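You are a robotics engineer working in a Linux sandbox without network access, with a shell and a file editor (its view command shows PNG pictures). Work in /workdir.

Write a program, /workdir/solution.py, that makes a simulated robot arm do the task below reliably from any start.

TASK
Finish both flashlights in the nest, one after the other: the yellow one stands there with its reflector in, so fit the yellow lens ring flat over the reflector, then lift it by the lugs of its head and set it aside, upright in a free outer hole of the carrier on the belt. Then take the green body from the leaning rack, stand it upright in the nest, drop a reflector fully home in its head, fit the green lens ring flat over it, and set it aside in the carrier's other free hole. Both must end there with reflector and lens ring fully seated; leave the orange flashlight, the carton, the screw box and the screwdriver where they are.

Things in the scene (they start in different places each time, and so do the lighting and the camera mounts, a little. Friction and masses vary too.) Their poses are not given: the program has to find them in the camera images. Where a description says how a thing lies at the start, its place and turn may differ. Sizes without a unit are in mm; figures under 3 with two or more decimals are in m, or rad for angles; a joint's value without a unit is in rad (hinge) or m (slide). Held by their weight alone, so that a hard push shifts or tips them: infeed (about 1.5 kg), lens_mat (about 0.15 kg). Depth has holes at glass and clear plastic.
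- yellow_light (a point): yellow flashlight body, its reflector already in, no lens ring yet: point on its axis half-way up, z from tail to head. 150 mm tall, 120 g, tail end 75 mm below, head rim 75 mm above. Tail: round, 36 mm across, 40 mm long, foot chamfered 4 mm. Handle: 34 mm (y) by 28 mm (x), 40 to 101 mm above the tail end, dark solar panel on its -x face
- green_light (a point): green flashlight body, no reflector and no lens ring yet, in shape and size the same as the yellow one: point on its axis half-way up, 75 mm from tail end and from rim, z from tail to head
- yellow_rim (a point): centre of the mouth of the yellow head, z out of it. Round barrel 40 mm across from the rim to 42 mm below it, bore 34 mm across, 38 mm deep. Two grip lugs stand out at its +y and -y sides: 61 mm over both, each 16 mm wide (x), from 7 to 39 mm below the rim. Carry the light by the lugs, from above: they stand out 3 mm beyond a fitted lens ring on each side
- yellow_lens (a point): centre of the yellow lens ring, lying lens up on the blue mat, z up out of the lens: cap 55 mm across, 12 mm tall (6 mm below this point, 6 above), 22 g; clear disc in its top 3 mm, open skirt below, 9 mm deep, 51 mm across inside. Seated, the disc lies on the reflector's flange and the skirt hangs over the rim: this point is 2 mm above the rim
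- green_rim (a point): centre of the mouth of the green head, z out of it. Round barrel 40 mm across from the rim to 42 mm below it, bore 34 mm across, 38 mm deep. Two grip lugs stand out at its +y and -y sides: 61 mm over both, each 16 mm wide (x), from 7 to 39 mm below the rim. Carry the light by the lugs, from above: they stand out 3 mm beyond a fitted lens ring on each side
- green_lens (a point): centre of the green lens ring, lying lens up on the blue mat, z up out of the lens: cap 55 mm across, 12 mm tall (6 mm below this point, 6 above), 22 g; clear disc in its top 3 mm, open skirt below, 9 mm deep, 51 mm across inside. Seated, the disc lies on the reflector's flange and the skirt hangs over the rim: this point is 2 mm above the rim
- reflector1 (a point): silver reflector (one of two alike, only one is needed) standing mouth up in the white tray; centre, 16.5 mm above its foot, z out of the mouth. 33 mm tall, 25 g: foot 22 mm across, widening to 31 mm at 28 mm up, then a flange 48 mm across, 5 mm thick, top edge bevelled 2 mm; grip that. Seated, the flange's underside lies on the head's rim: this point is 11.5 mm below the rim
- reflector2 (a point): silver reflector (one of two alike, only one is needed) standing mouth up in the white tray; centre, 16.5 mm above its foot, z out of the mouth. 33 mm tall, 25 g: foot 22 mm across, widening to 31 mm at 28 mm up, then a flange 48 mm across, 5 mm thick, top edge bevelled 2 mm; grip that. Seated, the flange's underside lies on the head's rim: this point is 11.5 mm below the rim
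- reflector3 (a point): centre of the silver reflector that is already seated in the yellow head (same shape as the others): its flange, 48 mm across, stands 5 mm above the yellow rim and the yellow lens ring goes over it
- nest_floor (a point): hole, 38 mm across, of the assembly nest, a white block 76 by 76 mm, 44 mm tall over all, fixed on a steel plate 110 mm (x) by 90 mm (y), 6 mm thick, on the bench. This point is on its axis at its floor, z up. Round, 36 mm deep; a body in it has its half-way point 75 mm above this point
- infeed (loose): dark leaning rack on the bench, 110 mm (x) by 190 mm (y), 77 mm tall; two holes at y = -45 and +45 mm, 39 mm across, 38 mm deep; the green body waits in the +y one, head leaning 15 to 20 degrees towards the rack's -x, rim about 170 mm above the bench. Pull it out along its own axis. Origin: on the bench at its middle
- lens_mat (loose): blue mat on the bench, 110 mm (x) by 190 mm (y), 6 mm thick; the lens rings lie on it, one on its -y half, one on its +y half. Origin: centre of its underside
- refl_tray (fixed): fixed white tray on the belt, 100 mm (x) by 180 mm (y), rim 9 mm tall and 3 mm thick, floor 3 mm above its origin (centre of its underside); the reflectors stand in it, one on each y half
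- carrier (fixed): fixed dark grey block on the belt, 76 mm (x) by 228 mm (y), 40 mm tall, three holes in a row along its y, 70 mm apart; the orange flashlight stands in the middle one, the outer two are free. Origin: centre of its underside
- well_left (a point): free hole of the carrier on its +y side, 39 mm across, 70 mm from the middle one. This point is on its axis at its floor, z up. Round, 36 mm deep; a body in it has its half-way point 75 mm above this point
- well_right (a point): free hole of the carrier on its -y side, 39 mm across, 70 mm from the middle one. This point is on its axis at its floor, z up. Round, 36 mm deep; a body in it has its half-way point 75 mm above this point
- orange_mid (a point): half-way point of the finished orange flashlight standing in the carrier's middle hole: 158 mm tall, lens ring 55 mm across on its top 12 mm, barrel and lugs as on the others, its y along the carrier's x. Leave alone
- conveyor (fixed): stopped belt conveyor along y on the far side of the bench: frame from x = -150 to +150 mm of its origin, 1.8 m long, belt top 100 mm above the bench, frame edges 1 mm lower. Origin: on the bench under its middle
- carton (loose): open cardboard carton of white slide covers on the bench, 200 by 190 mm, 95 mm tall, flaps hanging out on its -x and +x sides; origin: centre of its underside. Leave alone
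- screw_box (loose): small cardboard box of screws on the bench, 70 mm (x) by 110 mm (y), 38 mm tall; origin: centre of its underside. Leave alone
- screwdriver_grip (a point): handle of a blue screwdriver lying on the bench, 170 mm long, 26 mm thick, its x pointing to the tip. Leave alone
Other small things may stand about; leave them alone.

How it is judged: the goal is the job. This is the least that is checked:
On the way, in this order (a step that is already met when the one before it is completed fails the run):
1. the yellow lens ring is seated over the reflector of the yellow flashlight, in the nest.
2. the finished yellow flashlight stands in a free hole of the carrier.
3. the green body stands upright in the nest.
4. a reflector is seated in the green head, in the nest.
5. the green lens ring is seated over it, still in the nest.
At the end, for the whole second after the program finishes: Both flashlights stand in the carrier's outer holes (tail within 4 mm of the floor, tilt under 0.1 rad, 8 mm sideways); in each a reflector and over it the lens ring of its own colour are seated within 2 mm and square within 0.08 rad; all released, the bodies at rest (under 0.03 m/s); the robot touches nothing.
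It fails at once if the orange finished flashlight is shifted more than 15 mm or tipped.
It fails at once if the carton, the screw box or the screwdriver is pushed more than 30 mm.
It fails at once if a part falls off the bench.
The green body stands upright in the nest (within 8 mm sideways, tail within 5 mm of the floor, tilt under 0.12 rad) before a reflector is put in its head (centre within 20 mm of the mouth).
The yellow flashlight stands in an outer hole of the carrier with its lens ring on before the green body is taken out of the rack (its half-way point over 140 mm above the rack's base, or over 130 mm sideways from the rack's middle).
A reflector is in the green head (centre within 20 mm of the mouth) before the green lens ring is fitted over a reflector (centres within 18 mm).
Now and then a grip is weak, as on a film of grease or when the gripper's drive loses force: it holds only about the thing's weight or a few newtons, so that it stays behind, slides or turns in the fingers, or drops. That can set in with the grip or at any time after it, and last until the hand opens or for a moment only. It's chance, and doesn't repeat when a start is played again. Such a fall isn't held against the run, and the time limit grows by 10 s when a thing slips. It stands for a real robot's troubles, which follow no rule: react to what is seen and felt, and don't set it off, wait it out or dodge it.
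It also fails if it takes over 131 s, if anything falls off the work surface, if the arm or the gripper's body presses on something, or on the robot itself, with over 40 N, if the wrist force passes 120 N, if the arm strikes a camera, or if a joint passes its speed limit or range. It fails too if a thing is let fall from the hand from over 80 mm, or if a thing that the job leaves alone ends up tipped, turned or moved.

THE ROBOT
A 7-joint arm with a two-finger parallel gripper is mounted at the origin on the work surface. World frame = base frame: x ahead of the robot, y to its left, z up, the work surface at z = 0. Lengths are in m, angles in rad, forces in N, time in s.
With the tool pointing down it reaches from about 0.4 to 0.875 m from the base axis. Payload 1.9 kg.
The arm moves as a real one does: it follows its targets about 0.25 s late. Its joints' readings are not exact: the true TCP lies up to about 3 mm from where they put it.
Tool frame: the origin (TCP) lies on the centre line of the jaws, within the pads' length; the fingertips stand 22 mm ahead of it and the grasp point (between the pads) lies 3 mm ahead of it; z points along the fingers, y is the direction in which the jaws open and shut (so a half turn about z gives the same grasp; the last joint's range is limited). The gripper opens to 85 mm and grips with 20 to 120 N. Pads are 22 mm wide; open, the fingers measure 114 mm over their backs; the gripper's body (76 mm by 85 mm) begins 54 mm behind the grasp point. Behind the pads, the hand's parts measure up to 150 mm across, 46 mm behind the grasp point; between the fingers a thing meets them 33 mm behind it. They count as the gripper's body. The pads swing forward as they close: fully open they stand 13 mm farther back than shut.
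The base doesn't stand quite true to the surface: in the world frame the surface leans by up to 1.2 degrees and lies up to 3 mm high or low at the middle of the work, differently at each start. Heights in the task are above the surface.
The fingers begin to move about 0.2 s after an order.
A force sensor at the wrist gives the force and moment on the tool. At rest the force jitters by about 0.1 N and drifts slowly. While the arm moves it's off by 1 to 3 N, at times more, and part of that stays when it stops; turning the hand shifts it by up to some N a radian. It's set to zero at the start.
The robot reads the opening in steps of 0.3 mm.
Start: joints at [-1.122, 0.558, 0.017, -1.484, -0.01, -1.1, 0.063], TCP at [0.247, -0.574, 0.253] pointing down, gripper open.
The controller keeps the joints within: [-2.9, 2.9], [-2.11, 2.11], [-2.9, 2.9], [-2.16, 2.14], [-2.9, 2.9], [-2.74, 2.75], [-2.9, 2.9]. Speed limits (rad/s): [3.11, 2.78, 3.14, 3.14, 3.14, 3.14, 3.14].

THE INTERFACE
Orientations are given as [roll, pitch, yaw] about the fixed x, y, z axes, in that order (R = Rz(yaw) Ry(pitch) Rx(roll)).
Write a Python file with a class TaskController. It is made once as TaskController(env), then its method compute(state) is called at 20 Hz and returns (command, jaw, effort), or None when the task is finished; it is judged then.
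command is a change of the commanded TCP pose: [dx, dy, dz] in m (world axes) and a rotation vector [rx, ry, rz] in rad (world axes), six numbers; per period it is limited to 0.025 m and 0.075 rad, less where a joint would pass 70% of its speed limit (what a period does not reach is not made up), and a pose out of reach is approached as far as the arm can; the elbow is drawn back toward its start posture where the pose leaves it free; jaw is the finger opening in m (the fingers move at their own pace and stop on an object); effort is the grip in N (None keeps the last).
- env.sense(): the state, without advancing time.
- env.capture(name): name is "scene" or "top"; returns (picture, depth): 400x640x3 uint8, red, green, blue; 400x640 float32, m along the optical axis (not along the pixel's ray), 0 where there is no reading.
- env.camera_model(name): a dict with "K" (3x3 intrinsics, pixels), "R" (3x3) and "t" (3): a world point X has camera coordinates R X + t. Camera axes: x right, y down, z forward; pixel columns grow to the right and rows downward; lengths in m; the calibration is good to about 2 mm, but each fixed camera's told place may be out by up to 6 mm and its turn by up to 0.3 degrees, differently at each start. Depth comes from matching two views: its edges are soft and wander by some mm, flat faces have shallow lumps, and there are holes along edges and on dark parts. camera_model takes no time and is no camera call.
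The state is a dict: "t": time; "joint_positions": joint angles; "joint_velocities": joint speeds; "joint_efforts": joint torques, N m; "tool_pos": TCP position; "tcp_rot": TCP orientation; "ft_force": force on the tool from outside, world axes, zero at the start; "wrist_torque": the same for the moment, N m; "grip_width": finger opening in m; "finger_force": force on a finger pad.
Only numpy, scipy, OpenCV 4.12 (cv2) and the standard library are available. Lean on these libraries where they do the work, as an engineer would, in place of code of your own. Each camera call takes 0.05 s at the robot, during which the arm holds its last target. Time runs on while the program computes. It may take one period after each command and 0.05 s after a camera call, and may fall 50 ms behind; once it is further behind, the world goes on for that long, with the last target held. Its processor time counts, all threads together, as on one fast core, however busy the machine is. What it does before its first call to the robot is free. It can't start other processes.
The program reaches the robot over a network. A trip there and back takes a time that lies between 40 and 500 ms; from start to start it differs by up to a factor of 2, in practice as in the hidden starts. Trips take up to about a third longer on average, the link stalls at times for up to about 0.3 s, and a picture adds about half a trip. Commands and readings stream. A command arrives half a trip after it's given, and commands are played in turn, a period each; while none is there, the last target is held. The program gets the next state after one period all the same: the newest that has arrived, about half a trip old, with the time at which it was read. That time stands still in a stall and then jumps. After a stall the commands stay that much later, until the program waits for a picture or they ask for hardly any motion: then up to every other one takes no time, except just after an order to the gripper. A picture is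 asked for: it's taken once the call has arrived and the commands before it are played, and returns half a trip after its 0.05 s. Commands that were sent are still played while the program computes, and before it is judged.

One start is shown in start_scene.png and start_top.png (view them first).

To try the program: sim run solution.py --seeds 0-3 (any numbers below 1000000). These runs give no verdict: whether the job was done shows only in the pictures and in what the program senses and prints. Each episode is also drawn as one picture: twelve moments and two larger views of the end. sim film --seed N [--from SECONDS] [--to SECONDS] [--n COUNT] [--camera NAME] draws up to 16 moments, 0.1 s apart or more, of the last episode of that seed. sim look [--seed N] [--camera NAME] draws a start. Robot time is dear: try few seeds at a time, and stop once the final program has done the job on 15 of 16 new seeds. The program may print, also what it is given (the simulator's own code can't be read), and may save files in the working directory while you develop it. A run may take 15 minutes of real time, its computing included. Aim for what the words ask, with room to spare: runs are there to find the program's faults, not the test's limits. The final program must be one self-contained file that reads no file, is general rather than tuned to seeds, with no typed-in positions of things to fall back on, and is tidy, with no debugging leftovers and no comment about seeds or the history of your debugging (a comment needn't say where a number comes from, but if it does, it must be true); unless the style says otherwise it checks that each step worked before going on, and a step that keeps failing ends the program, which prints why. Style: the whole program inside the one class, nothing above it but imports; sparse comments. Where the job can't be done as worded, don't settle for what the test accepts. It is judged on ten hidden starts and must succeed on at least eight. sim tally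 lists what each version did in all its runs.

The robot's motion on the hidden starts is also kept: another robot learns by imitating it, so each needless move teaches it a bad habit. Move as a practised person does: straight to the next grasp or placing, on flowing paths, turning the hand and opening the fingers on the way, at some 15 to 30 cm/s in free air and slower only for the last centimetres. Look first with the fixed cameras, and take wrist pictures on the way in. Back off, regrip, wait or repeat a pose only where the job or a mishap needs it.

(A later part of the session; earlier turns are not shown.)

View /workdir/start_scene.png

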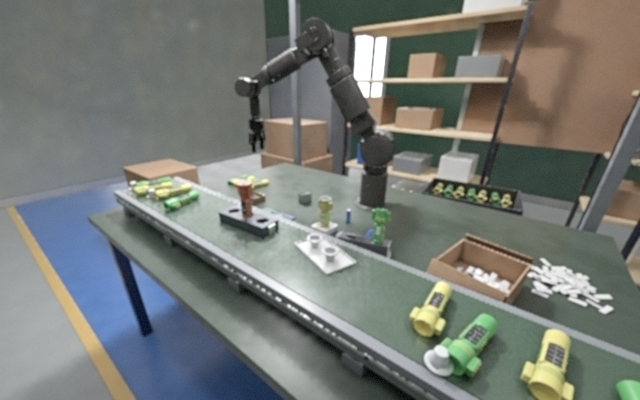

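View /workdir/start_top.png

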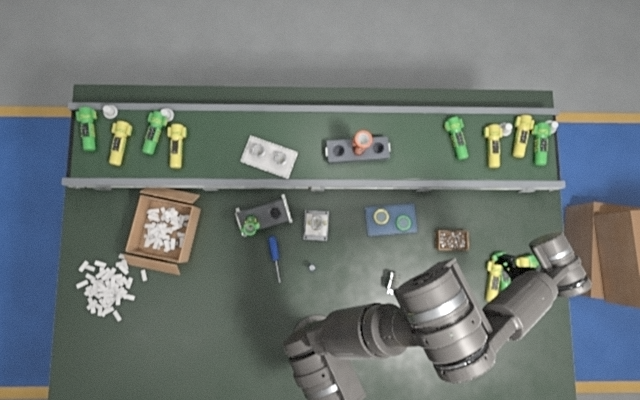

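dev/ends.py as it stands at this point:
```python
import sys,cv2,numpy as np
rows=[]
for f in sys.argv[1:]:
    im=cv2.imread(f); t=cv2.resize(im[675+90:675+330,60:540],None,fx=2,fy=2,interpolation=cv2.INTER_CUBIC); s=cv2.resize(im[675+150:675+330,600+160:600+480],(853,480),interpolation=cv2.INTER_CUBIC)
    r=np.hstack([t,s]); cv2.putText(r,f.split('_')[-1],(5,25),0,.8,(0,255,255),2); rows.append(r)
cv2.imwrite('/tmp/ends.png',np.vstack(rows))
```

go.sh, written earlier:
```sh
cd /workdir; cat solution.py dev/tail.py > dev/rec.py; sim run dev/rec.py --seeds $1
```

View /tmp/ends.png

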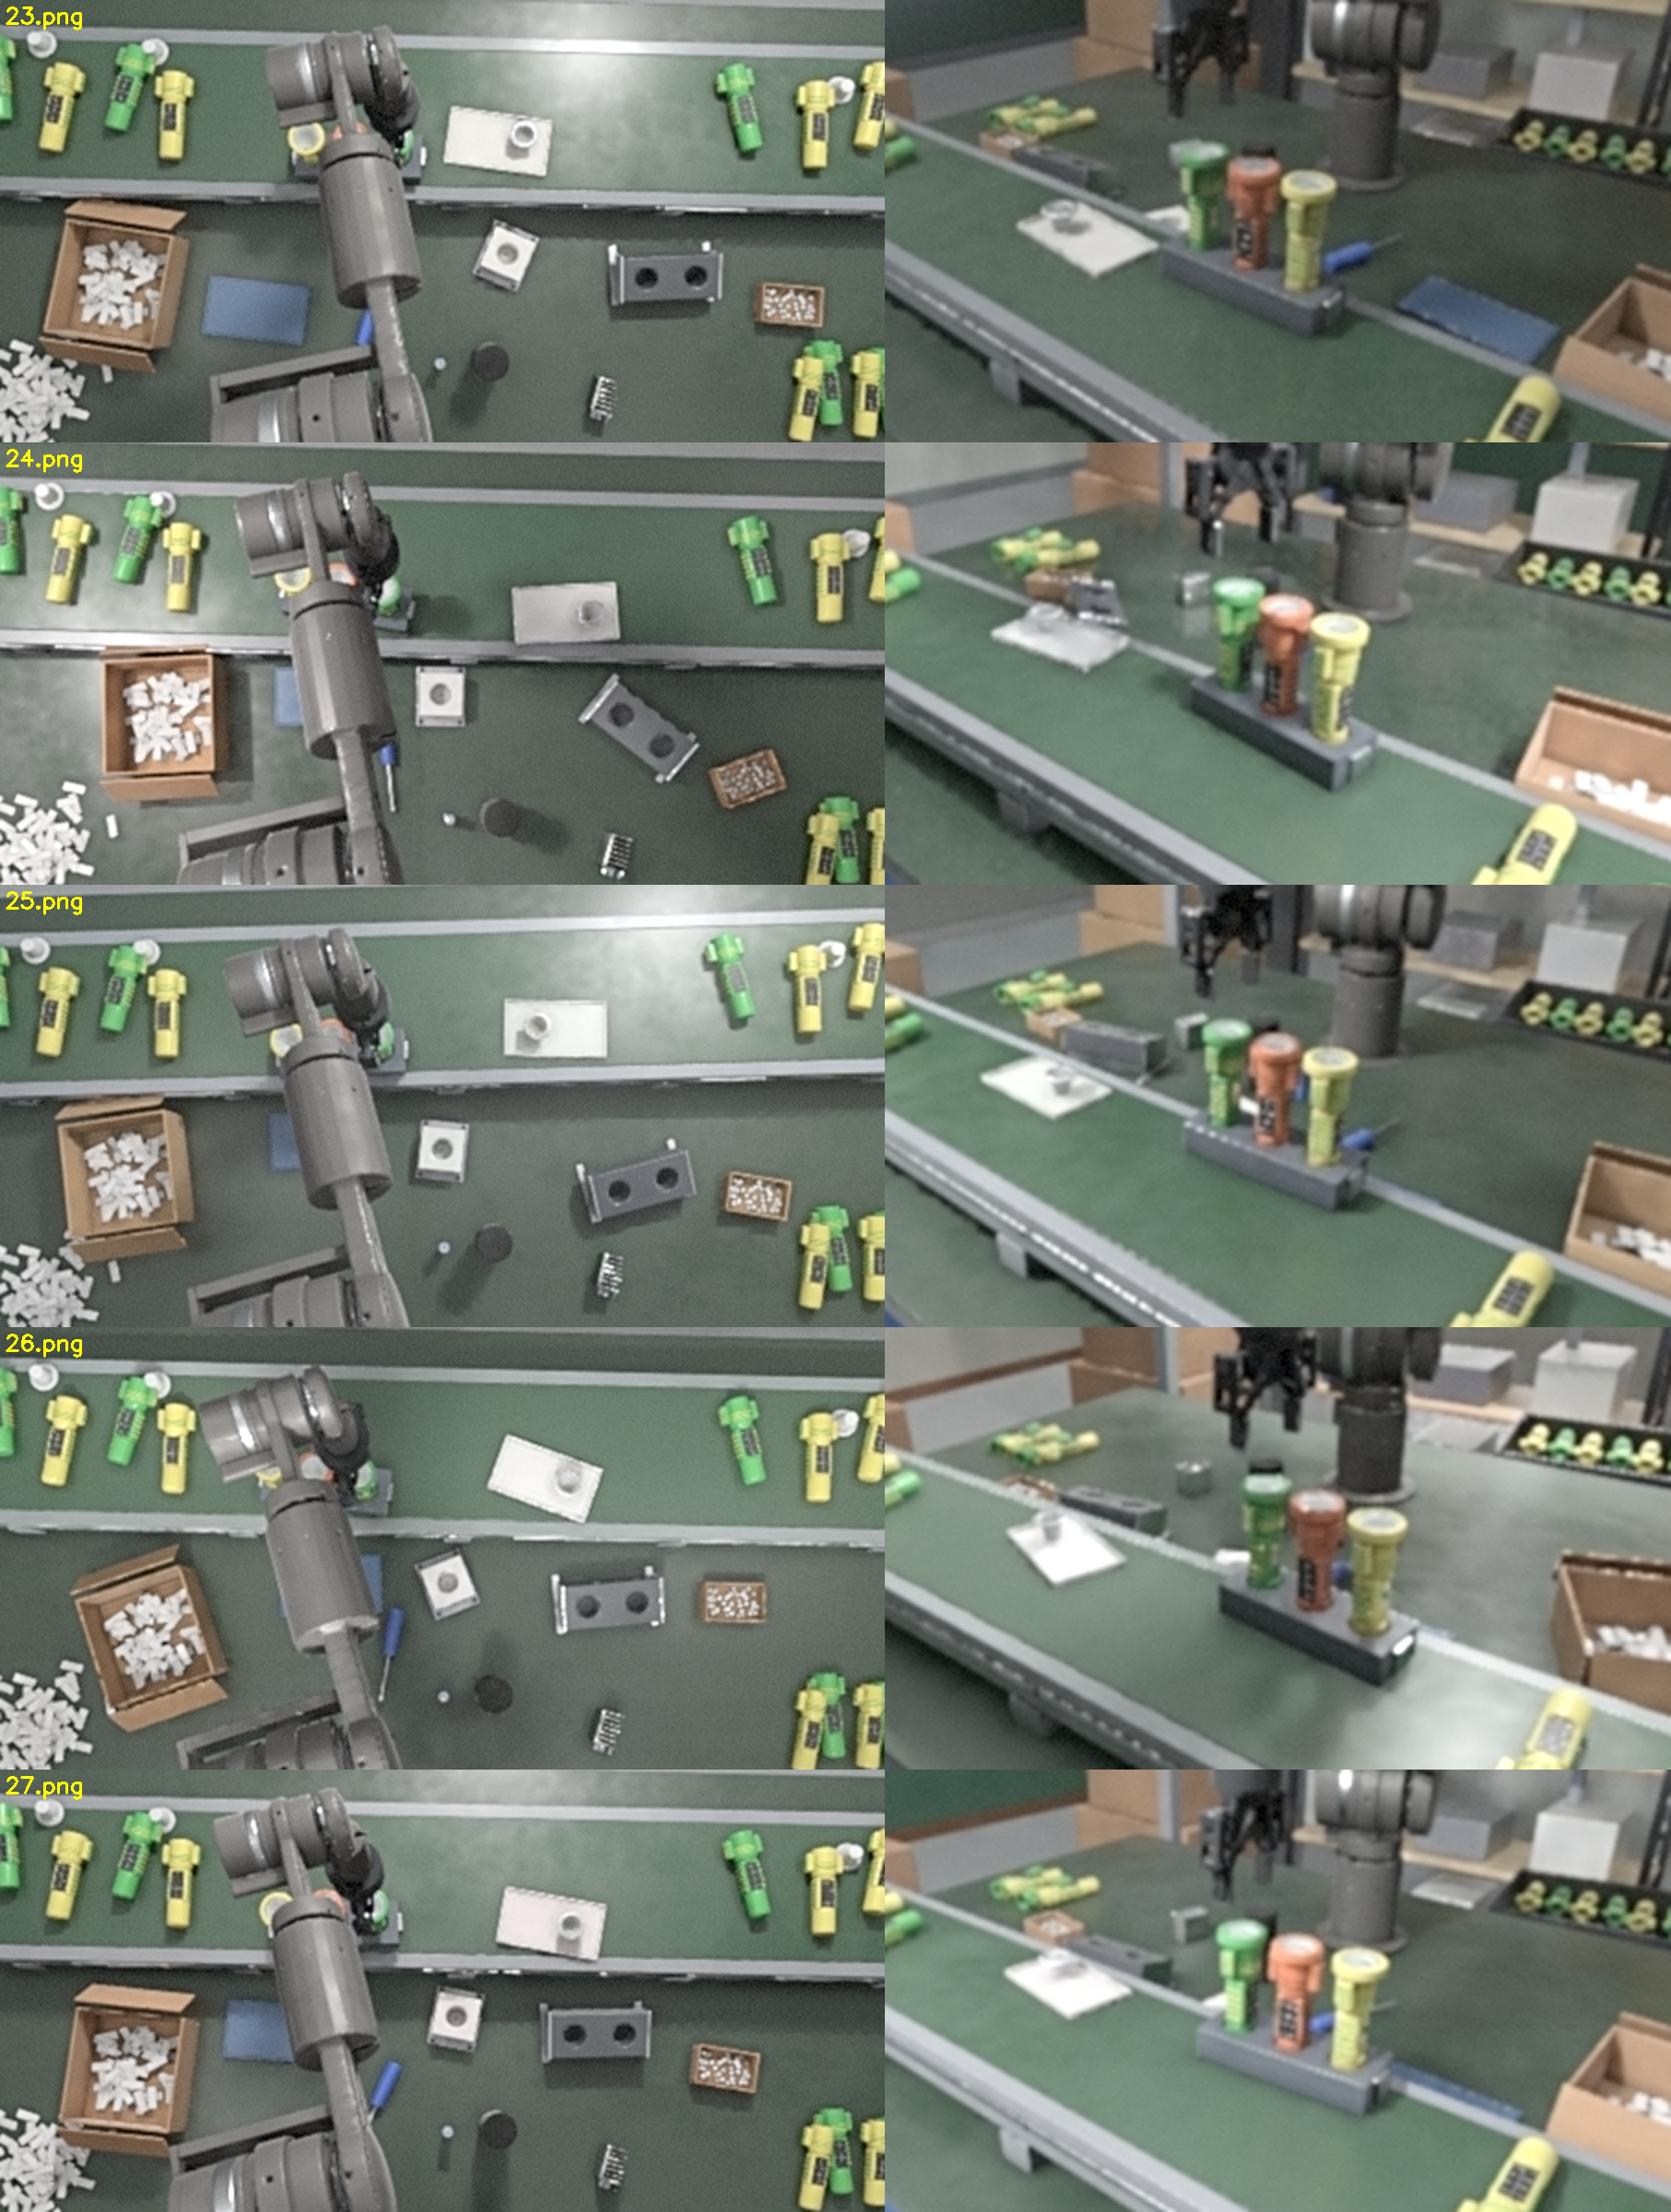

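```bash
cd /workdir && sim run solution.py --seeds 28-33 2>&1 | tee /tmp/fin_28.txt | grep -v -E "printed|drawn"; sim tally | tail -1; python3 dev/ends.py $(grep -o "/workdir/pics/film.*png" /tmp/fin_28.txt)
```

View /tmp/ends.png

```text
seed 28: ran (60.12 s, 0.65 s of it while the program computed)
  peaks (forces smoothed over 0.04 s; joint_speed as a share of its limit): {'wrist_N': 25.41, 'joint_speed': 0.4}
    Both flashlights stand finished in the carrier.
seed 29: ran (60.76 s, 0.66 s of it while the program computed)
  peaks (forces smoothed over 0.04 s; joint_speed as a share of its limit): {'wrist_N': 42.78, 'joint_speed': 0.5}
    Both flashlights stand finished in the carrier.
seed 30: ran (65.52 s, 0.59 s of it while the program computed)
  peaks (forces smoothed over 0.04 s; joint_speed as a share of its limit): {'wrist_N': 67.73, 'joint_speed': 0.48}
    The green met an edge: trying beside it.
    The grip on the reflector 1 feels weak: gripping again.
    Both flashlights stand finished in the carrier.
seed 31: ran (80.66 s, 0.91 s of it while the program computed)
  peaks (forces smoothed over 0.04 s; joint_speed as a share of its limit): {'wrist_N': 27.52, 'joint_speed': 0.45}
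    The grip on the reflector 1 feels weak: gripping again.
    fit the green reflector: the reflector 1 slipped out of the fingers
    Both flashlights stand finished in the carrier.
seed 32: ran (65.69 s, 0.74 s of it while the program computed)
  peaks (forces smoothed over 0.04 s; joint_speed as a share of its limit): {'wrist_N': 39.41, 'joint_speed': 0.38}
    Both flashlights stand finished in the carrier.
seed 33: ran (65.11 s, 0.61 s of it while the program computed)
  peaks (forces smoothed over 0.04 s; joint_speed as a share of its limit): {'wrist_N': 28.4, 'joint_speed': 0.43}
    Both flashlights stand finished in the carrier.
6 run
version 11, solution.py as it stands: 11 runs, on seeds 23-33; peak wrist force 68 N, highest fall 1 mm, largest shift of a thing to be left alone 5 mm
```

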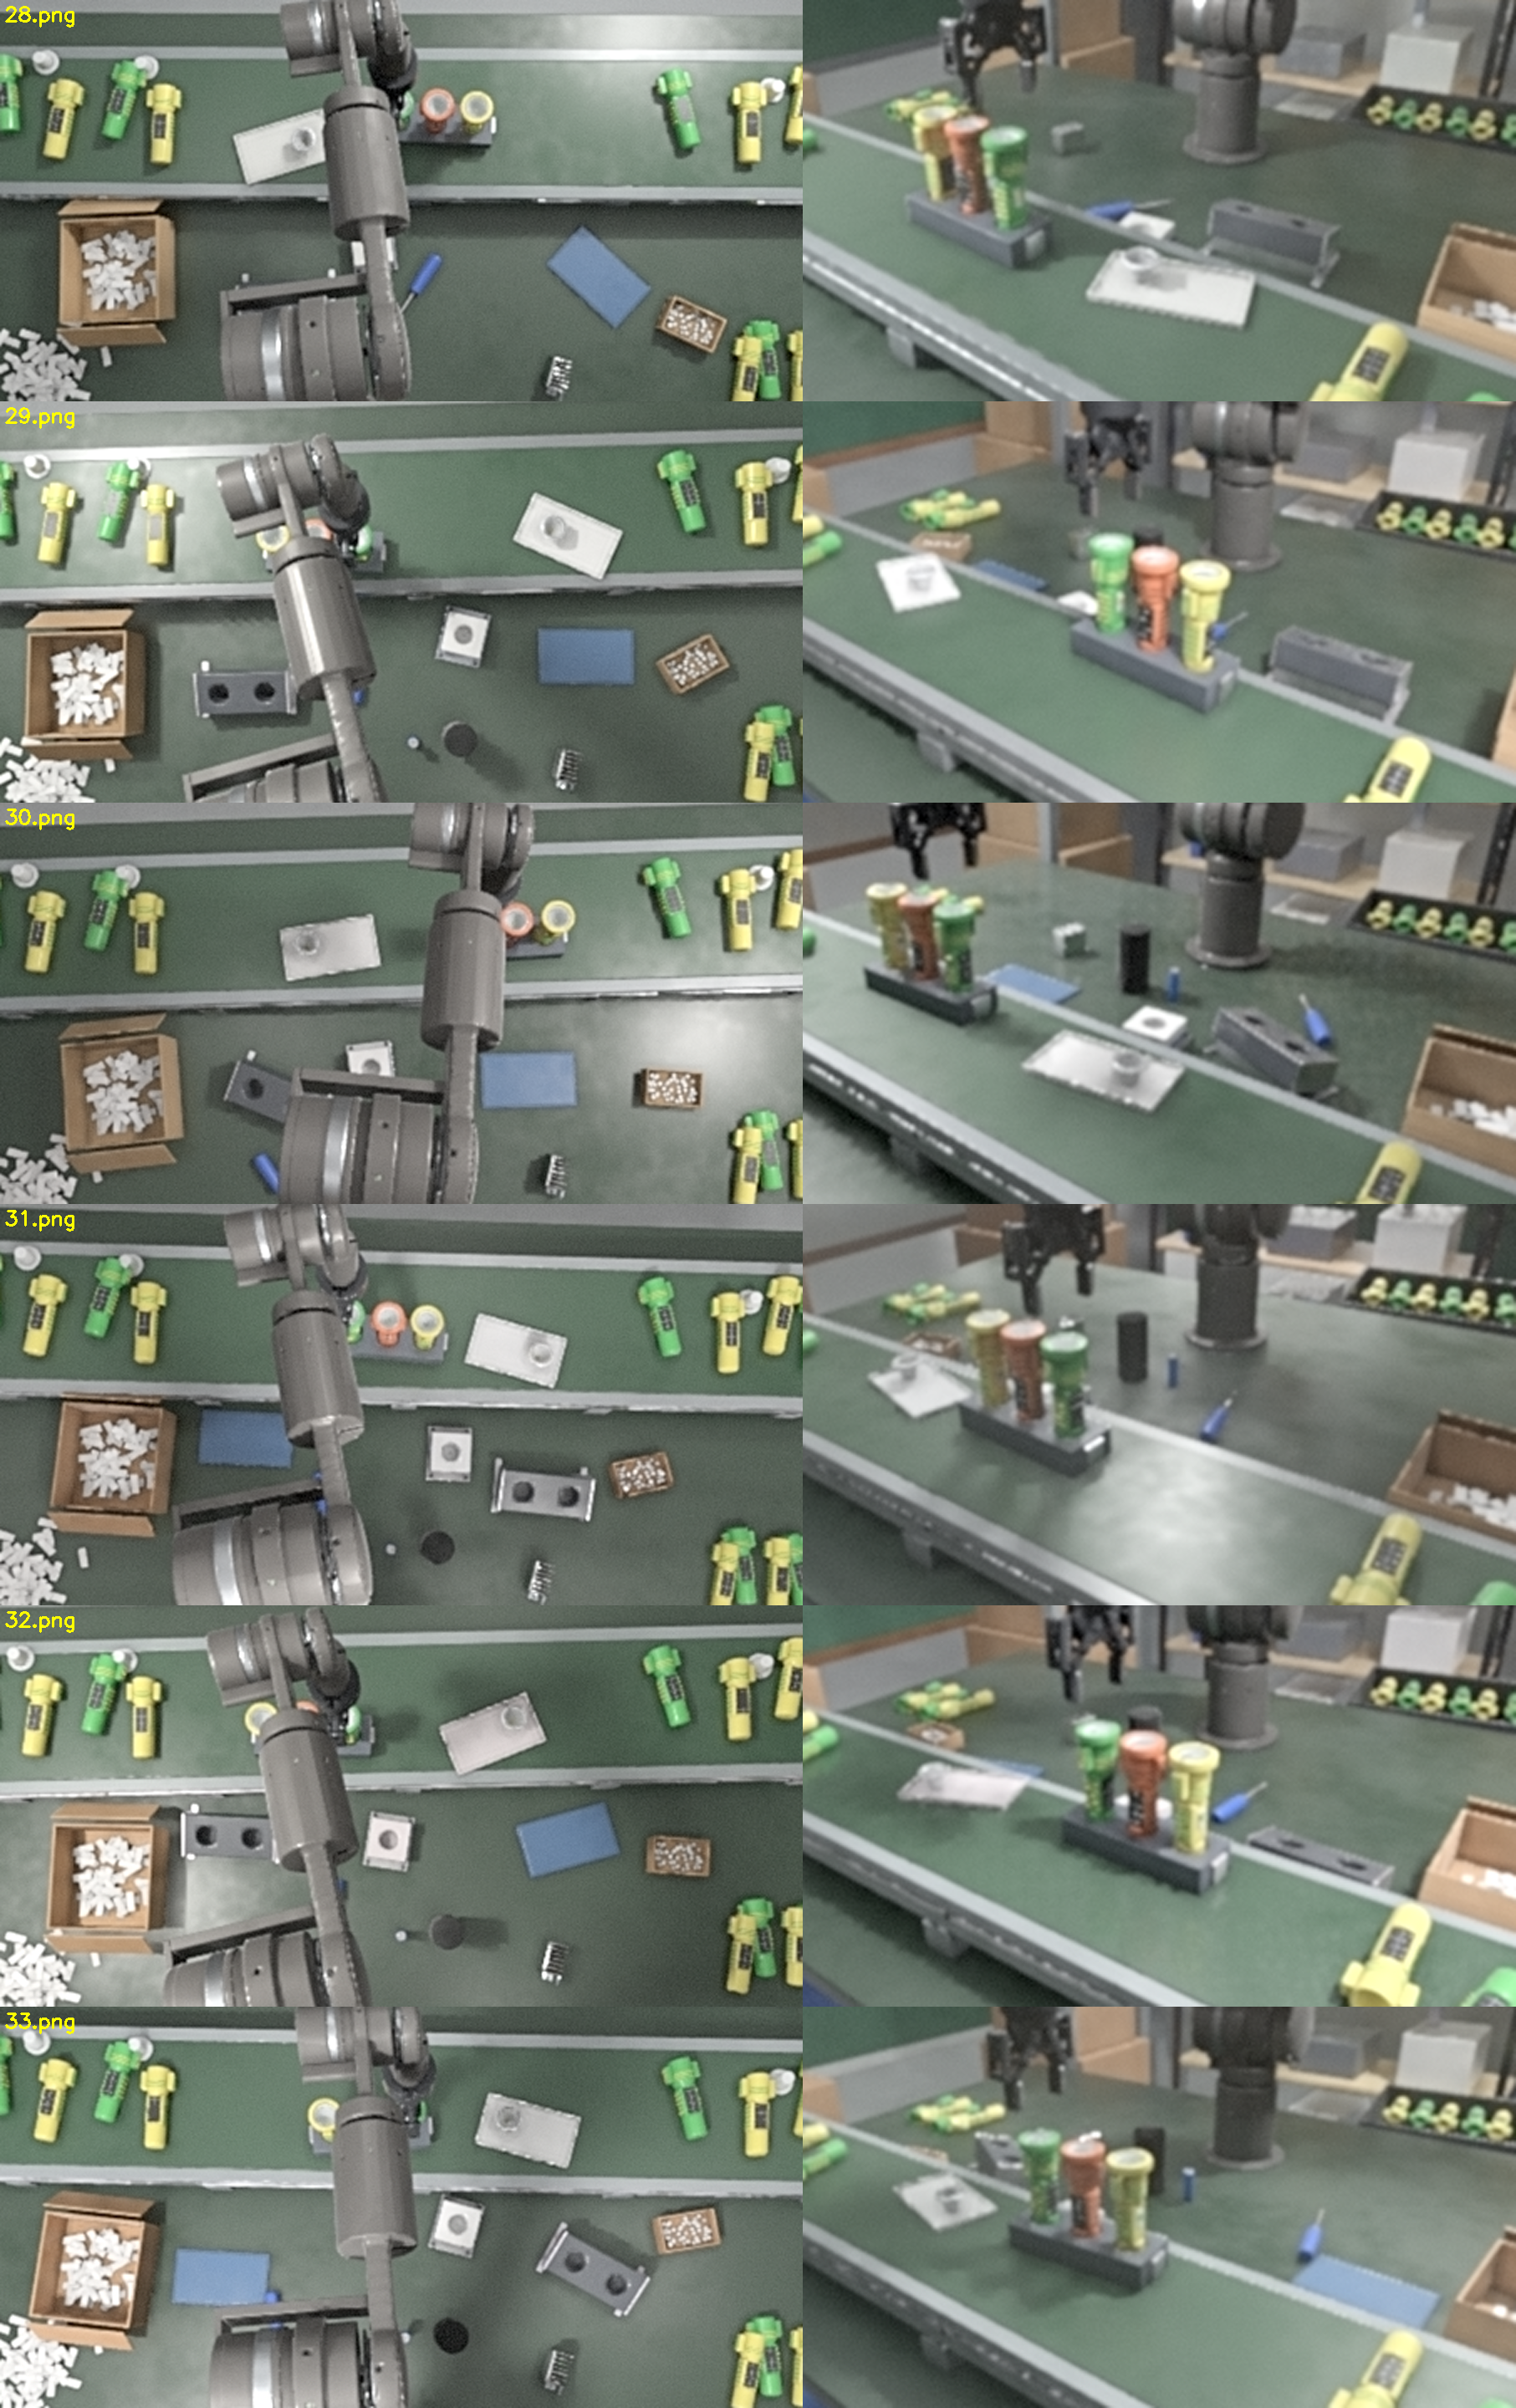

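```bash
cd /workdir && sim film --seed 31 --from 36 --to 66 --n 16 --camera top | tee /tmp/p31; cp $(grep -o "/workdir/pics/.*png" /tmp/p31) /tmp/p31.png; sim run solution.py --seeds 34-39 2>&1 | tee /tmp/fin_34.txt | grep -v -E "printed|drawn"; sim tally | tail -1; python3 dev/ends.py $(grep -o "/workdir/pics/film.*png" /tmp/fin_34.txt)
```

View /tmp/p31.png

View /tmp/ends.png

```text
picture: /workdir/pics/part_3_31.png
seed 34: ran (94.25 s, 1.67 s of it while the program computed)
  peaks (forces smoothed over 0.04 s; joint_speed as a share of its limit): {'wrist_N': 65.36, 'joint_speed': 0.5}
    fit the yellow lens ring: the yellow body is not where it was put
    stand the green body in the nest: the green slipped out of the fingers
    The green met an edge: trying beside it.
    The green met an edge: trying beside it.
    fit the green reflector: the reflector 1 slipped out of the fingers
    The grip on the green ring feels weak: gripping again.
    The green met an edge: trying beside it.
    Both flashlights stand finished in the carrier.
seed 35: ran (66.76 s, 0.68 s of it while the program computed)
  peaks (forces smoothed over 0.04 s; joint_speed as a share of its limit): {'wrist_N': 111.7, 'joint_speed': 0.46}
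    The green met an edge: trying beside it.
    Both flashlights stand finished in the carrier.
seed 36: ran (61.21 s, 0.65 s of it while the program computed)
  peaks (forces smoothed over 0.04 s; joint_speed as a share of its limit): {'wrist_N': 33.89, 'joint_speed': 0.37}
    Both flashlights stand finished in the carrier.
seed 37: ran (66.23 s, 0.65 s of it while the program computed)
  peaks (forces smoothed over 0.04 s; joint_speed as a share of its limit): {'wrist_N': 45.66, 'joint_speed': 0.44}
    Both flashlights stand finished in the carrier.
seed 38: ran (91.29 s, 0.82 s of it while the program computed)
  peaks (forces smoothed over 0.04 s; joint_speed as a share of its limit): {'wrist_N': 103.22, 'joint_speed': 0.5}
    The yellow ring met an edge: trying beside it.
    The green met an edge: trying beside it.
    The green met an edge: trying beside it.
    The green ring met an edge: trying beside it.
    fit the green lens ring: the green ring did not feel fully home
    Both flashlights stand finished in the carrier.
seed 39: ran (65.4 s, 0.78 s of it while the program computed)
  peaks (forces smoothed over 0.04 s; joint_speed as a share of its limit): {'wrist_N': 35.09, 'joint_speed': 0.56}
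    Both flashlights stand finished in the carrier.
6 run
version 11, solution.py as it stands: 17 runs, on seeds 23-39; peak wrist force 112 N, highest fall 1 mm, largest shift of a thing to be left alone 6 mm
```

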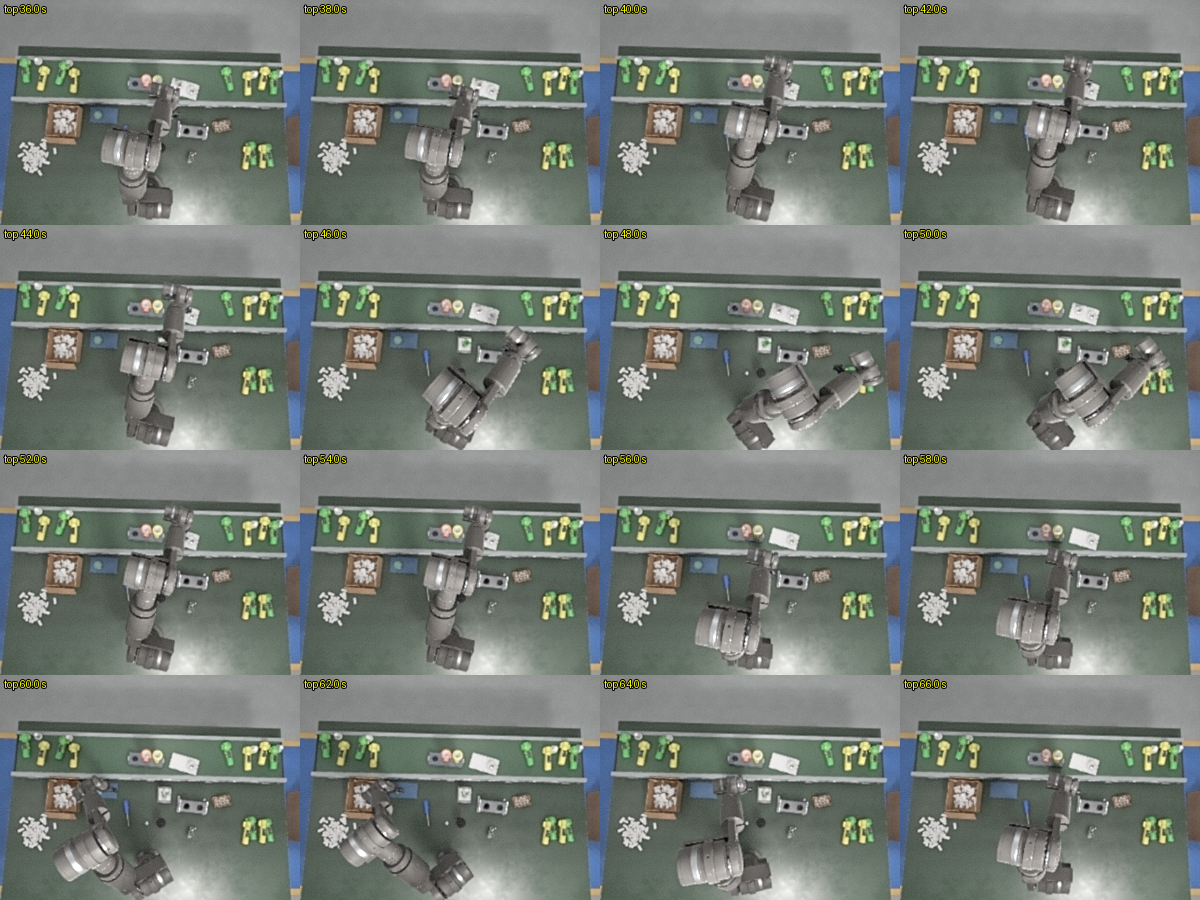

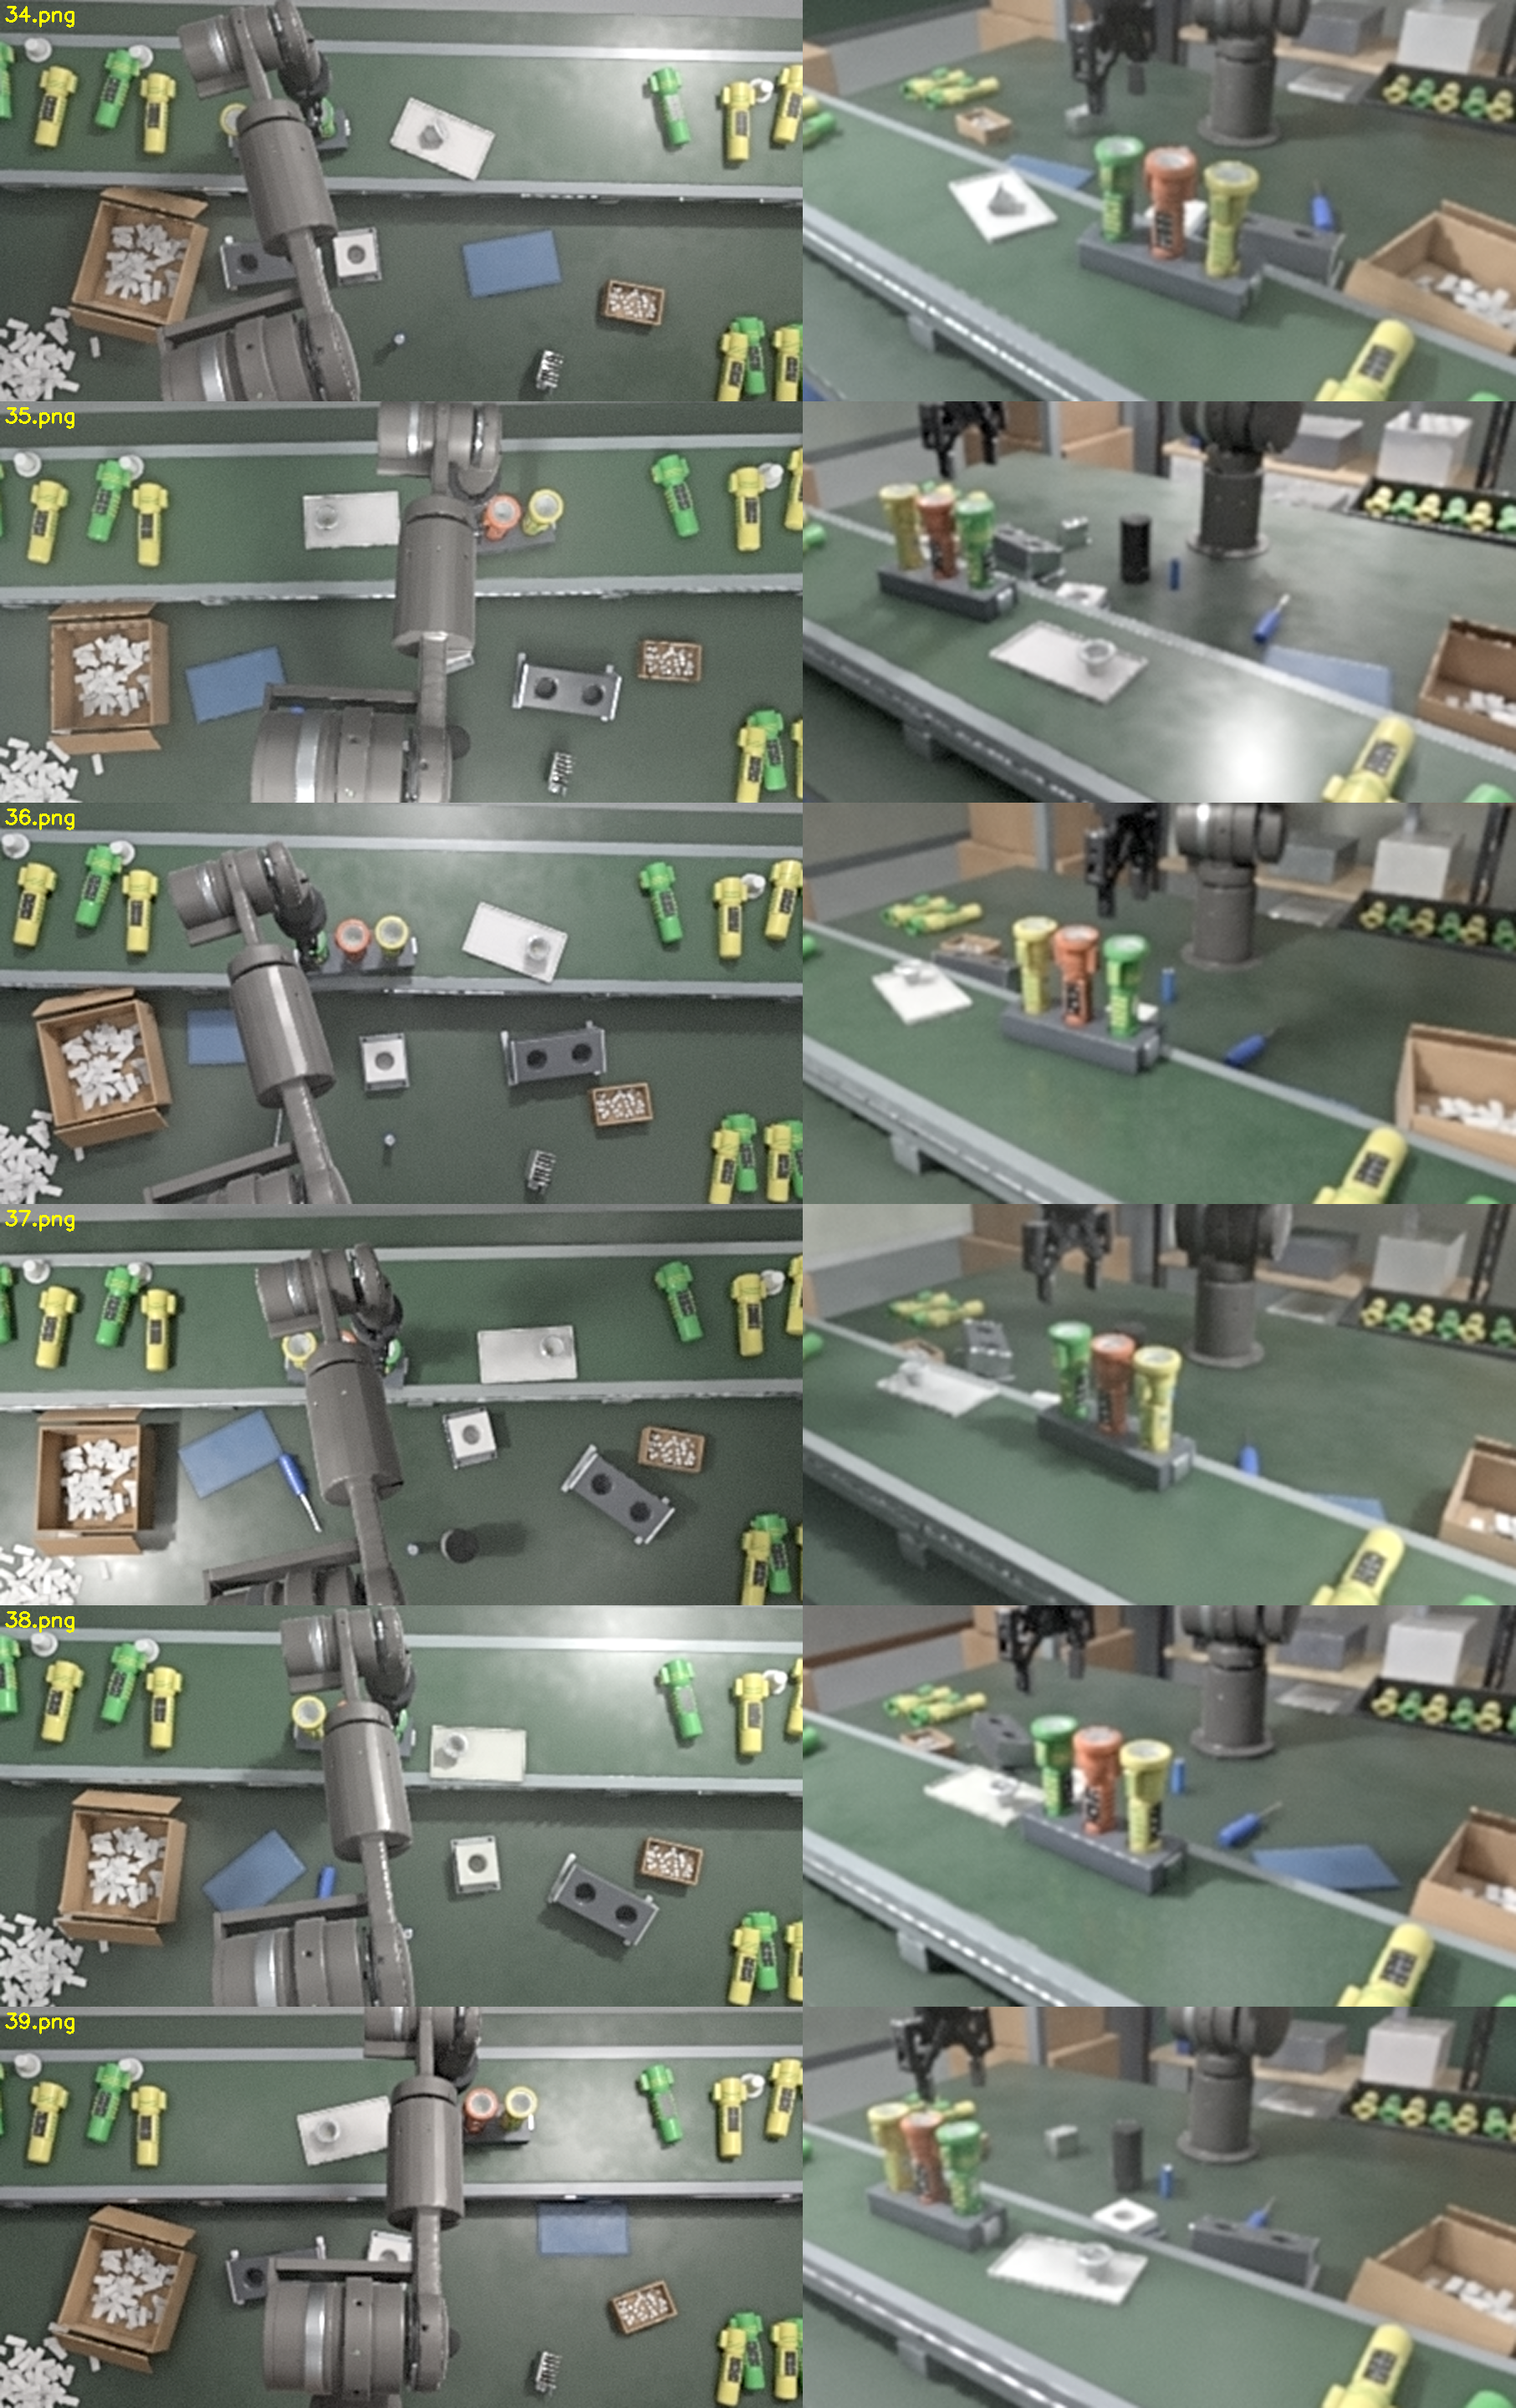

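```bash
cd /workdir && cp solution.py dev/v11.py; bash dev/go.sh 34,35,38 > /tmp/out_a.txt 2>&1; grep -v -E "route|drawn|printed" /tmp/out_a.txt | cut -c1-250
```

```text
seed 34: ran (67.48 s, 0.73 s of it while the program computed)
  peaks (forces smoothed over 0.04 s; joint_speed as a share of its limit): {'wrist_N': 30.87, 'joint_speed': 0.42}
    0.0 green [374.  312.5 170.1] 19.3 [58 16 49 55 93]
    0.0 survey {'yellow': ([431.1, 106.8,   8. ]), 'reflector 1': ([662.2, -20.6, 103. ]), 'reflector 2': ([643.8, -97.3, 103. ]), 'yellow ring': ([ 431.7, -260.2,    6. ]), 'green ring': ([ 421.5, -171.6,    6. ]), 'green': ([423.1, 319.7,  28.5])} 
    4.0 hand [ 4.6 -2.8 -1.4] was [ 0.   0.  -1.1] [76 31]
    5.9 hand [ 5.4 -4.1 -0.8] was [ 4.3 -2.7 -1.3] [80 38]
    5.9 contents scene yellow 0.0 210.33 0.0
    The grip on the yellow ring feels weak: gripping again.
    7.2 picked yellow ring 53.26 23.88
    10.5 hand [ 5.3 -3.8 -0.8] was [ 4.6 -3.3 -1.1] [85 48]
    12.1 lower [ 0.5 -0.3 -0. ] [ 0. -0. -0.] give [0. 0. 0.] F [ 0.1 -0.3 -0.2] at [-0.  -0.3  1.4] None
    12.1 placed yellow ring True
    14.2 hand [ 5.9 -4.3 -0.2] was [ 5.  -3.6 -0.9] [84 40]
    14.2 picked yellow 60.26 35.07
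    18.5 hand [ 3.2 -3.3 -0.7] was [ 5.3 -3.8 -0.6] [88 39]
    18.5 load [-0.3 -4.3  0.2]
    21.7 lower [-1.4 -0.3  0. ] [-1.5 -0.   0. ] give [ 3.7 -1.7 -0. ] F [3.8 0.2 0.5] at [ 2.9 -1.7  1.3] None
    21.7 placed yellow True
    26.1 hand [ 4.7 -2.9 -0.6] was [ 4.8 -3.8 -0.7] [90 30]
    26.1 contents scene yellow 10.0 197.0 1.0
    26.2 picked green 60.52 35.02
    stand the green body in the nest: the green slipped out of the fingers
    30.6 contents top yellow 8.5 153.5 1.0
    30.6 ringcheck [-0.8  4.8] 3.02 [-0.3  3.5  0.9] 4.84 [0.9 0.5 0.9]
    30.6 green [373.7 313.4 170.7] 18.76 [52  8 36 57 93]
    30.6 inspect {'yellow': 1, 'green': 'rack'} {'yellow': {'ring', 'reflector'}, 'green': set()} {'yellow': ([646.4, 304.7, 104. ]), 'reflector 1': ([663.6, -21.6, 103. ]), 'reflector 2': ([643.9, -98. , 103. ]), 'green ring': ([ 421.5, -171.6,    6
    33.8 hand [ 3.8 -3.1 -0.8] was [ 4.8 -3.3 -0.6] [90 29]
    33.8 picked green 61.06 33.36
    37.1 hand [ 5.4 -4.5  0.1] was [ 5.2 -3.7 -0.7] [86 43]
    37.1 load [1.6 0.2 0.1]
    39.9 lower [-0.1 -0.1  0. ] [ 0.1 -0.7 -0. ] give [ 1.3 -4.  -0. ] F [ 0.2 -1.6  0.2] at [ 1.3 -3.6  1.3] None
    39.9 placed green True
    43.6 hand [ 5.4 -4.   1.1] was [ 4.9 -3.4 -0.8] [85 46]
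    43.6 contents scene green 21.0 129.0 0.61
    43.7 picked reflector 2 45.46 25.36
    47.8 lower [-0.   0.1  0. ] [ 0. -0.  0.] give [0. 0. 0.] F [ 0.4 -0.7  4. ] at [ 0.2 -0.4  1.2] None
    47.8 placed reflector 2 True
    51.4 hand [ 5.9 -4.7  0.2] was [ 5.1 -3.5 -0.8] [85 39]
    51.4 contents scene green -1.0 210.0 0.09
    51.4 picked green ring 53.53 22.51
    55.2 lower [-0.  0.  0.] [ 0. -0.  0.] give [0. 0. 0.] F [-0.1 -0.4 -0.3] at [-0.  -0.2  1.4] None
    55.2 placed green ring True
    57.3 hand [ 5.4 -4.  -0.3] was [ 5.4 -4.  -0.4] [85 39]
    57.3 picked green 61.33 32.43
    61.1 hand [ 4.5 -5.3 -0.2] was [ 4.6 -3.7 -0.1] [86 35]
    61.1 load [0.1 1.  0.1]
    64.0 lower [0.1 0.3 0. ] [ 0.2 -0.1 -0. ] give [ 0.2 -0.2 -0. ] F [ 1.4 -1.9  0.8] at [ 0.2 -0.4  1.2] None
    64.0 placed green True
    66.0 contents scene green 14.0 200.0 0.94
    Both flashlights stand finished in the carrier.
    key 5813
seed 35: ran (70.18 s, 0.59 s of it while the program computed)
  peaks (forces smoothed over 0.04 s; joint_speed as a share of its limit): {'wrist_N': 28.66, 'joint_speed': 0.45}
    0.0 green [ 332.9 -244.7  170.1] 19.13 [60 14 42 20 87]
    0.0 survey {'yellow': ([461.5, -59.3,   8. ]), 'reflector 1': ([707.1,  83.1, 103. ]), 'reflector 2': ([696. , 163.8, 103. ]), 'yellow ring': ([374. , 407.5,   6. ]), 'green ring': ([390.1, 314.9,   6. ]), 'green': ([ 381.7, -250.2,   28.3])} 54.
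    7.0 hand [ 3.4 -0.8  3.9] was [0.  0.  2.5] [85 47]
    8.9 hand [ 3.8 -1.7  4.9] was [ 3.2 -0.7  3.6] [85 49]
    8.9 contents scene yellow 1.0 201.33 0.12
    The grip on the yellow ring feels weak: gripping again.
    10.2 picked yellow ring 53.53 25.54
    14.2 hand [ 2.8 -0.5  3.7] was [ 3.2 -1.2  3.7] [90 40]
    16.0 lower [-0.3  0.5  0. ] [0. 0. 0.] give [0. 0. 0.] F [ 0.1 -0.  11.7] at [ 0.9 -0.7  2.6] [ 0.1 -0.   8.3  0.1 -0.1 -0. ]
    16.0 caught [11.6  7.9  0. ]
    The yellow ring met an edge: trying beside it.
    18.1 hand [2.4 0.2 4.6] was [ 2.9 -0.7  3.8] [90 42]
    19.7 lower [-0.2  0.3  0. ] [0. 0. 0.] give [0. 0. 0.] F [-0.2  0.3  1.8] at [ 0.  -0.6  1.3] None
    19.7 placed yellow ring True
    21.9 hand [ 2.3 -0.6  5.5] was [ 2.7 -0.5  4. ] [90 47]
    22.0 picked yellow 60.52 36.41
    25.6 hand [ 1.3 -1.1  5.5] was [ 2.5 -0.6  4.4] [94 42]
    25.6 load [-0.   0.3  0.1]
    28.6 lower [-0.5 -0.5 -0. ] [ 0.2  0.  -0. ] give [0. 0. 0.] F [-0.2  0.1 -0.2] at [-0.1 -1.1  1.1] None
    28.6 placed yellow True
    33.1 hand [ 3.6 -2.4  3.9] was [ 2.3 -0.6  4.6] [89 44]
    33.1 contents scene yellow 27.0 197.33 0.82
    The grip on the green feels weak: gripping again.
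    34.6 picked green 60.52 35.67
    38.0 hand [ 3.5 -0.9  5.9] was [ 2.8 -0.8  4.5] [88 42]
    38.0 load [ 0.8 -0.6  0.2]
    41.1 lower [-0.1 -0.3 -0. ] [-0.2 -0.5 -0. ] give [ 2.5 -1.6 -0. ] F [ 2.8 -0.1  0.8] at [ 2.1 -1.5  0.9] None
    41.1 placed green True
    44.9 hand [ 2.2 -1.1  4.7] was [ 3.  -1.   4.9] [89 39]
    44.9 contents scene yellow 27.0 205.67 0.82
    44.9 contents scene green 23.0 111.0 0.13
    45.0 picked reflector 1 46.0 25.1
    49.1 lower [ 0.  -0.1 -0. ] [ 0. -0. -0.] give [0. 0. 0.] F [-0.5  0.3  0.3] at [-0.2 -1.   1.3] None
    49.1 placed reflector 1 True
    53.2 hand [ 2.9 -0.7  5.6] was [ 3.4 -1.3  4.3] [91 54]
    53.2 contents scene yellow 28.0 207.33 0.82
    53.2 contents scene green 1.0 184.0 0.0
    53.2 picked green ring 53.8 26.25
    57.3 lower [-0. -0. -0.] [ 0.  0. -0.] give [0. 0. 0.] F [-0.3  0.1 -0.2] at [-0.  -0.3  1.1] None
    57.3 placed green ring True
    59.7 hand [ 2.  -1.1  5.4] was [ 2.9 -1.   4.7] [89 42]
    59.7 contents scene yellow 28.0 206.33 0.82
    59.7 picked green 60.52 37.76
    63.5 hand [ 2.5 -1.   4.8] was [ 2.2 -1.   5.1] [95 49]
    63.5 load [ 0.4 -2.2  0. ]
    66.5 lower [ 0.2 -0.1 -0. ] [-0.9 -0.1  0. ] give [0. 0. 0.] F [0.2 0.1 0.1] at [ 0.1 -0.3  1.2] None
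    66.5 placed green True
    68.7 contents scene yellow 27.0 199.67 0.82
    68.7 contents scene green 23.0 183.83 0.64
    Both flashlights stand finished in the carrier.
    key 4685
seed 38: ran (76.86 s, 0.61 s of it while the program computed)
  peaks (forces smoothed over 0.04 s; joint_speed as a share of its limit): {'wrist_N': 41.21, 'joint_speed': 0.5}
    0.0 green [ 323.2 -304.   169.7] 19.66 [78 22 51 53 88]
    0.0 survey {'yellow': ([ 411.1, -113.6,    8. ]), 'reflector 1': ([628.4, -60.9, 103. ]), 'reflector 2': ([ 622.7, -135.8,  103. ]), 'yellow ring': ([343.9, 379.6,   6. ]), 'green ring': ([395.3, 288.4,   6. ]), 'green': ([ 367.2, -328.9,   28.5]
    7.4 hand [3.5 0.1 4.1] was [0.  0.  3.1] [86 43]
    9.3 hand [ 4.  -0.1  4.1] was [3.3 0.2 3.9] [86 58]
    9.3 contents scene yellow 5.0 216.83 0.0
    9.4 picked yellow ring 54.34 23.86
    13.9 hand [2.3 0.4 3.5] was [ 3.3 -0.   3.8] [86 45]
    15.6 lower [-0.7  0.3 -0. ] [ 0. -0. -0.] give [0. 0. 0.] F [-0.3  0.1  5.5] at [ 0.3 -0.4  2.8] [ 0.  -0.1  3.7  0.1  0.1  0. ]
    15.6 caught [-22.9  22.6  -0.6]
    The yellow ring met an edge: trying beside it.
    17.7 hand [ 3.4 -1.1  3.6] was [2.6 0.3 3.7] [89 54]
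    19.5 lower [ 0.4 -0.5  0. ] [ 0. -0. -0.] give [0. 0. 0.] F [ 0.3 -0.1 -0.2] at [ 0.  -0.4  1.3] None
    19.5 placed yellow ring True
    21.9 hand [1.8 1.6 3.7] was [ 2.9 -0.2  3.7] [90 44]
    22.0 picked yellow 60.52 36.13
    26.6 hand [ 2.7 -0.   2.8] was [ 3.1 -0.1  3.8] [92 31]
    26.6 load [-0.1 -2.3  0. ]
    29.9 lower [-0.2  0.3 -0. ] [-1.  0. -0.] give [ 1.  -1.2  0. ] F [-0.  -0.5  0.1] at [ 1.  -1.3  1.4] None
    29.9 placed yellow True
    35.3 hand [ 3.8 -0.7  3.1] was [2.3 0.5 3.5] [83 45]
    35.3 contents scene yellow 22.0 215.67 1.0
    35.4 picked green 60.52 34.78
    39.2 hand [0.9 1.9 4.5] was [2.7 0.4 3.5] [89 40]
    39.2 load [ 0.8 -0.6  0.3]
    40.9 lower [ 0.1 -0.   0. ] [-0.1 -0.2  0. ] give [-0.4 -0.4  0. ] F [ -4.1 -11.6  40. ] at [-0.6  0.4 30.7] [-0.8 -2.2  3.5 -0.5  0.3  0.1]
    40.9 caught [-1.  16.5 -0.3]
    The green met an edge: trying beside it.
    43.0 hand [1.3 1.3 5.4] was [2.4 0.7 3.7] [89 43]
    43.0 load [ 1.3 -0.9  0.5]
    46.3 lower [ 0.5 -0.4  0. ] [-0.2 -0.3  0. ] give [-0.1  1.5 -0. ] F [-0.5  4.9  0.5] at [0.  0.5 1.3] None
    46.3 placed green True
    50.0 hand [1.8 0.2 4. ] was [2.2 0.9 3.9] [89 42]
    50.0 contents scene yellow 22.0 216.67 1.0
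    50.0 contents scene green 40.5 126.83 0.33
    50.0 picked reflector 2 46.0 24.95
    54.1 lower [ 0.1 -0.1  0. ] [ 0. -0. -0.] give [0. 0. 0.] F [-0.2  0.1  0. ] at [0.2 0.4 1.3] None
    54.1 placed reflector 2 True
    58.5 hand [3.7 0.2 5.8] was [3.3 0.1 3.9] [86 51]
    58.5 contents scene yellow 21.0 215.33 1.0
    58.5 contents scene green 4.0 225.67 0.0
    58.6 picked green ring 54.07 26.46
    62.8 lower [ 0.1 -0.1  0. ] [-0.  0. -0.] give [0. 0. 0.] F [0.1 0.4 5.5] at [-0.1 -1.2  2.8] None
    62.8 placed green ring True
    65.1 hand [2.2 1.4 4. ] was [2.4 0.6 4. ] [91 44]
    65.1 contents scene yellow 22.0 215.33 1.0
    65.1 picked green 60.52 35.05
    69.5 hand [ 3.2 -0.9  3.5] was [2.2 0.4 3.9] [91 35]
    69.5 load [ 0.2 -3.2  0.2]
    72.9 lower [ 0.4  0.4 -0. ] [-1.6 -0.  -0. ] give [ 0.4 -1.   0. ] F [-0.1 -1.2  0.5] at [ 0.3 -1.   1.3] None
    72.9 placed green True
    75.2 contents scene yellow 22.0 216.33 1.0
    75.2 contents scene green 19.0 212.0 1.0
    Both flashlights stand finished in the carrier.
    key 1248
3 run
```

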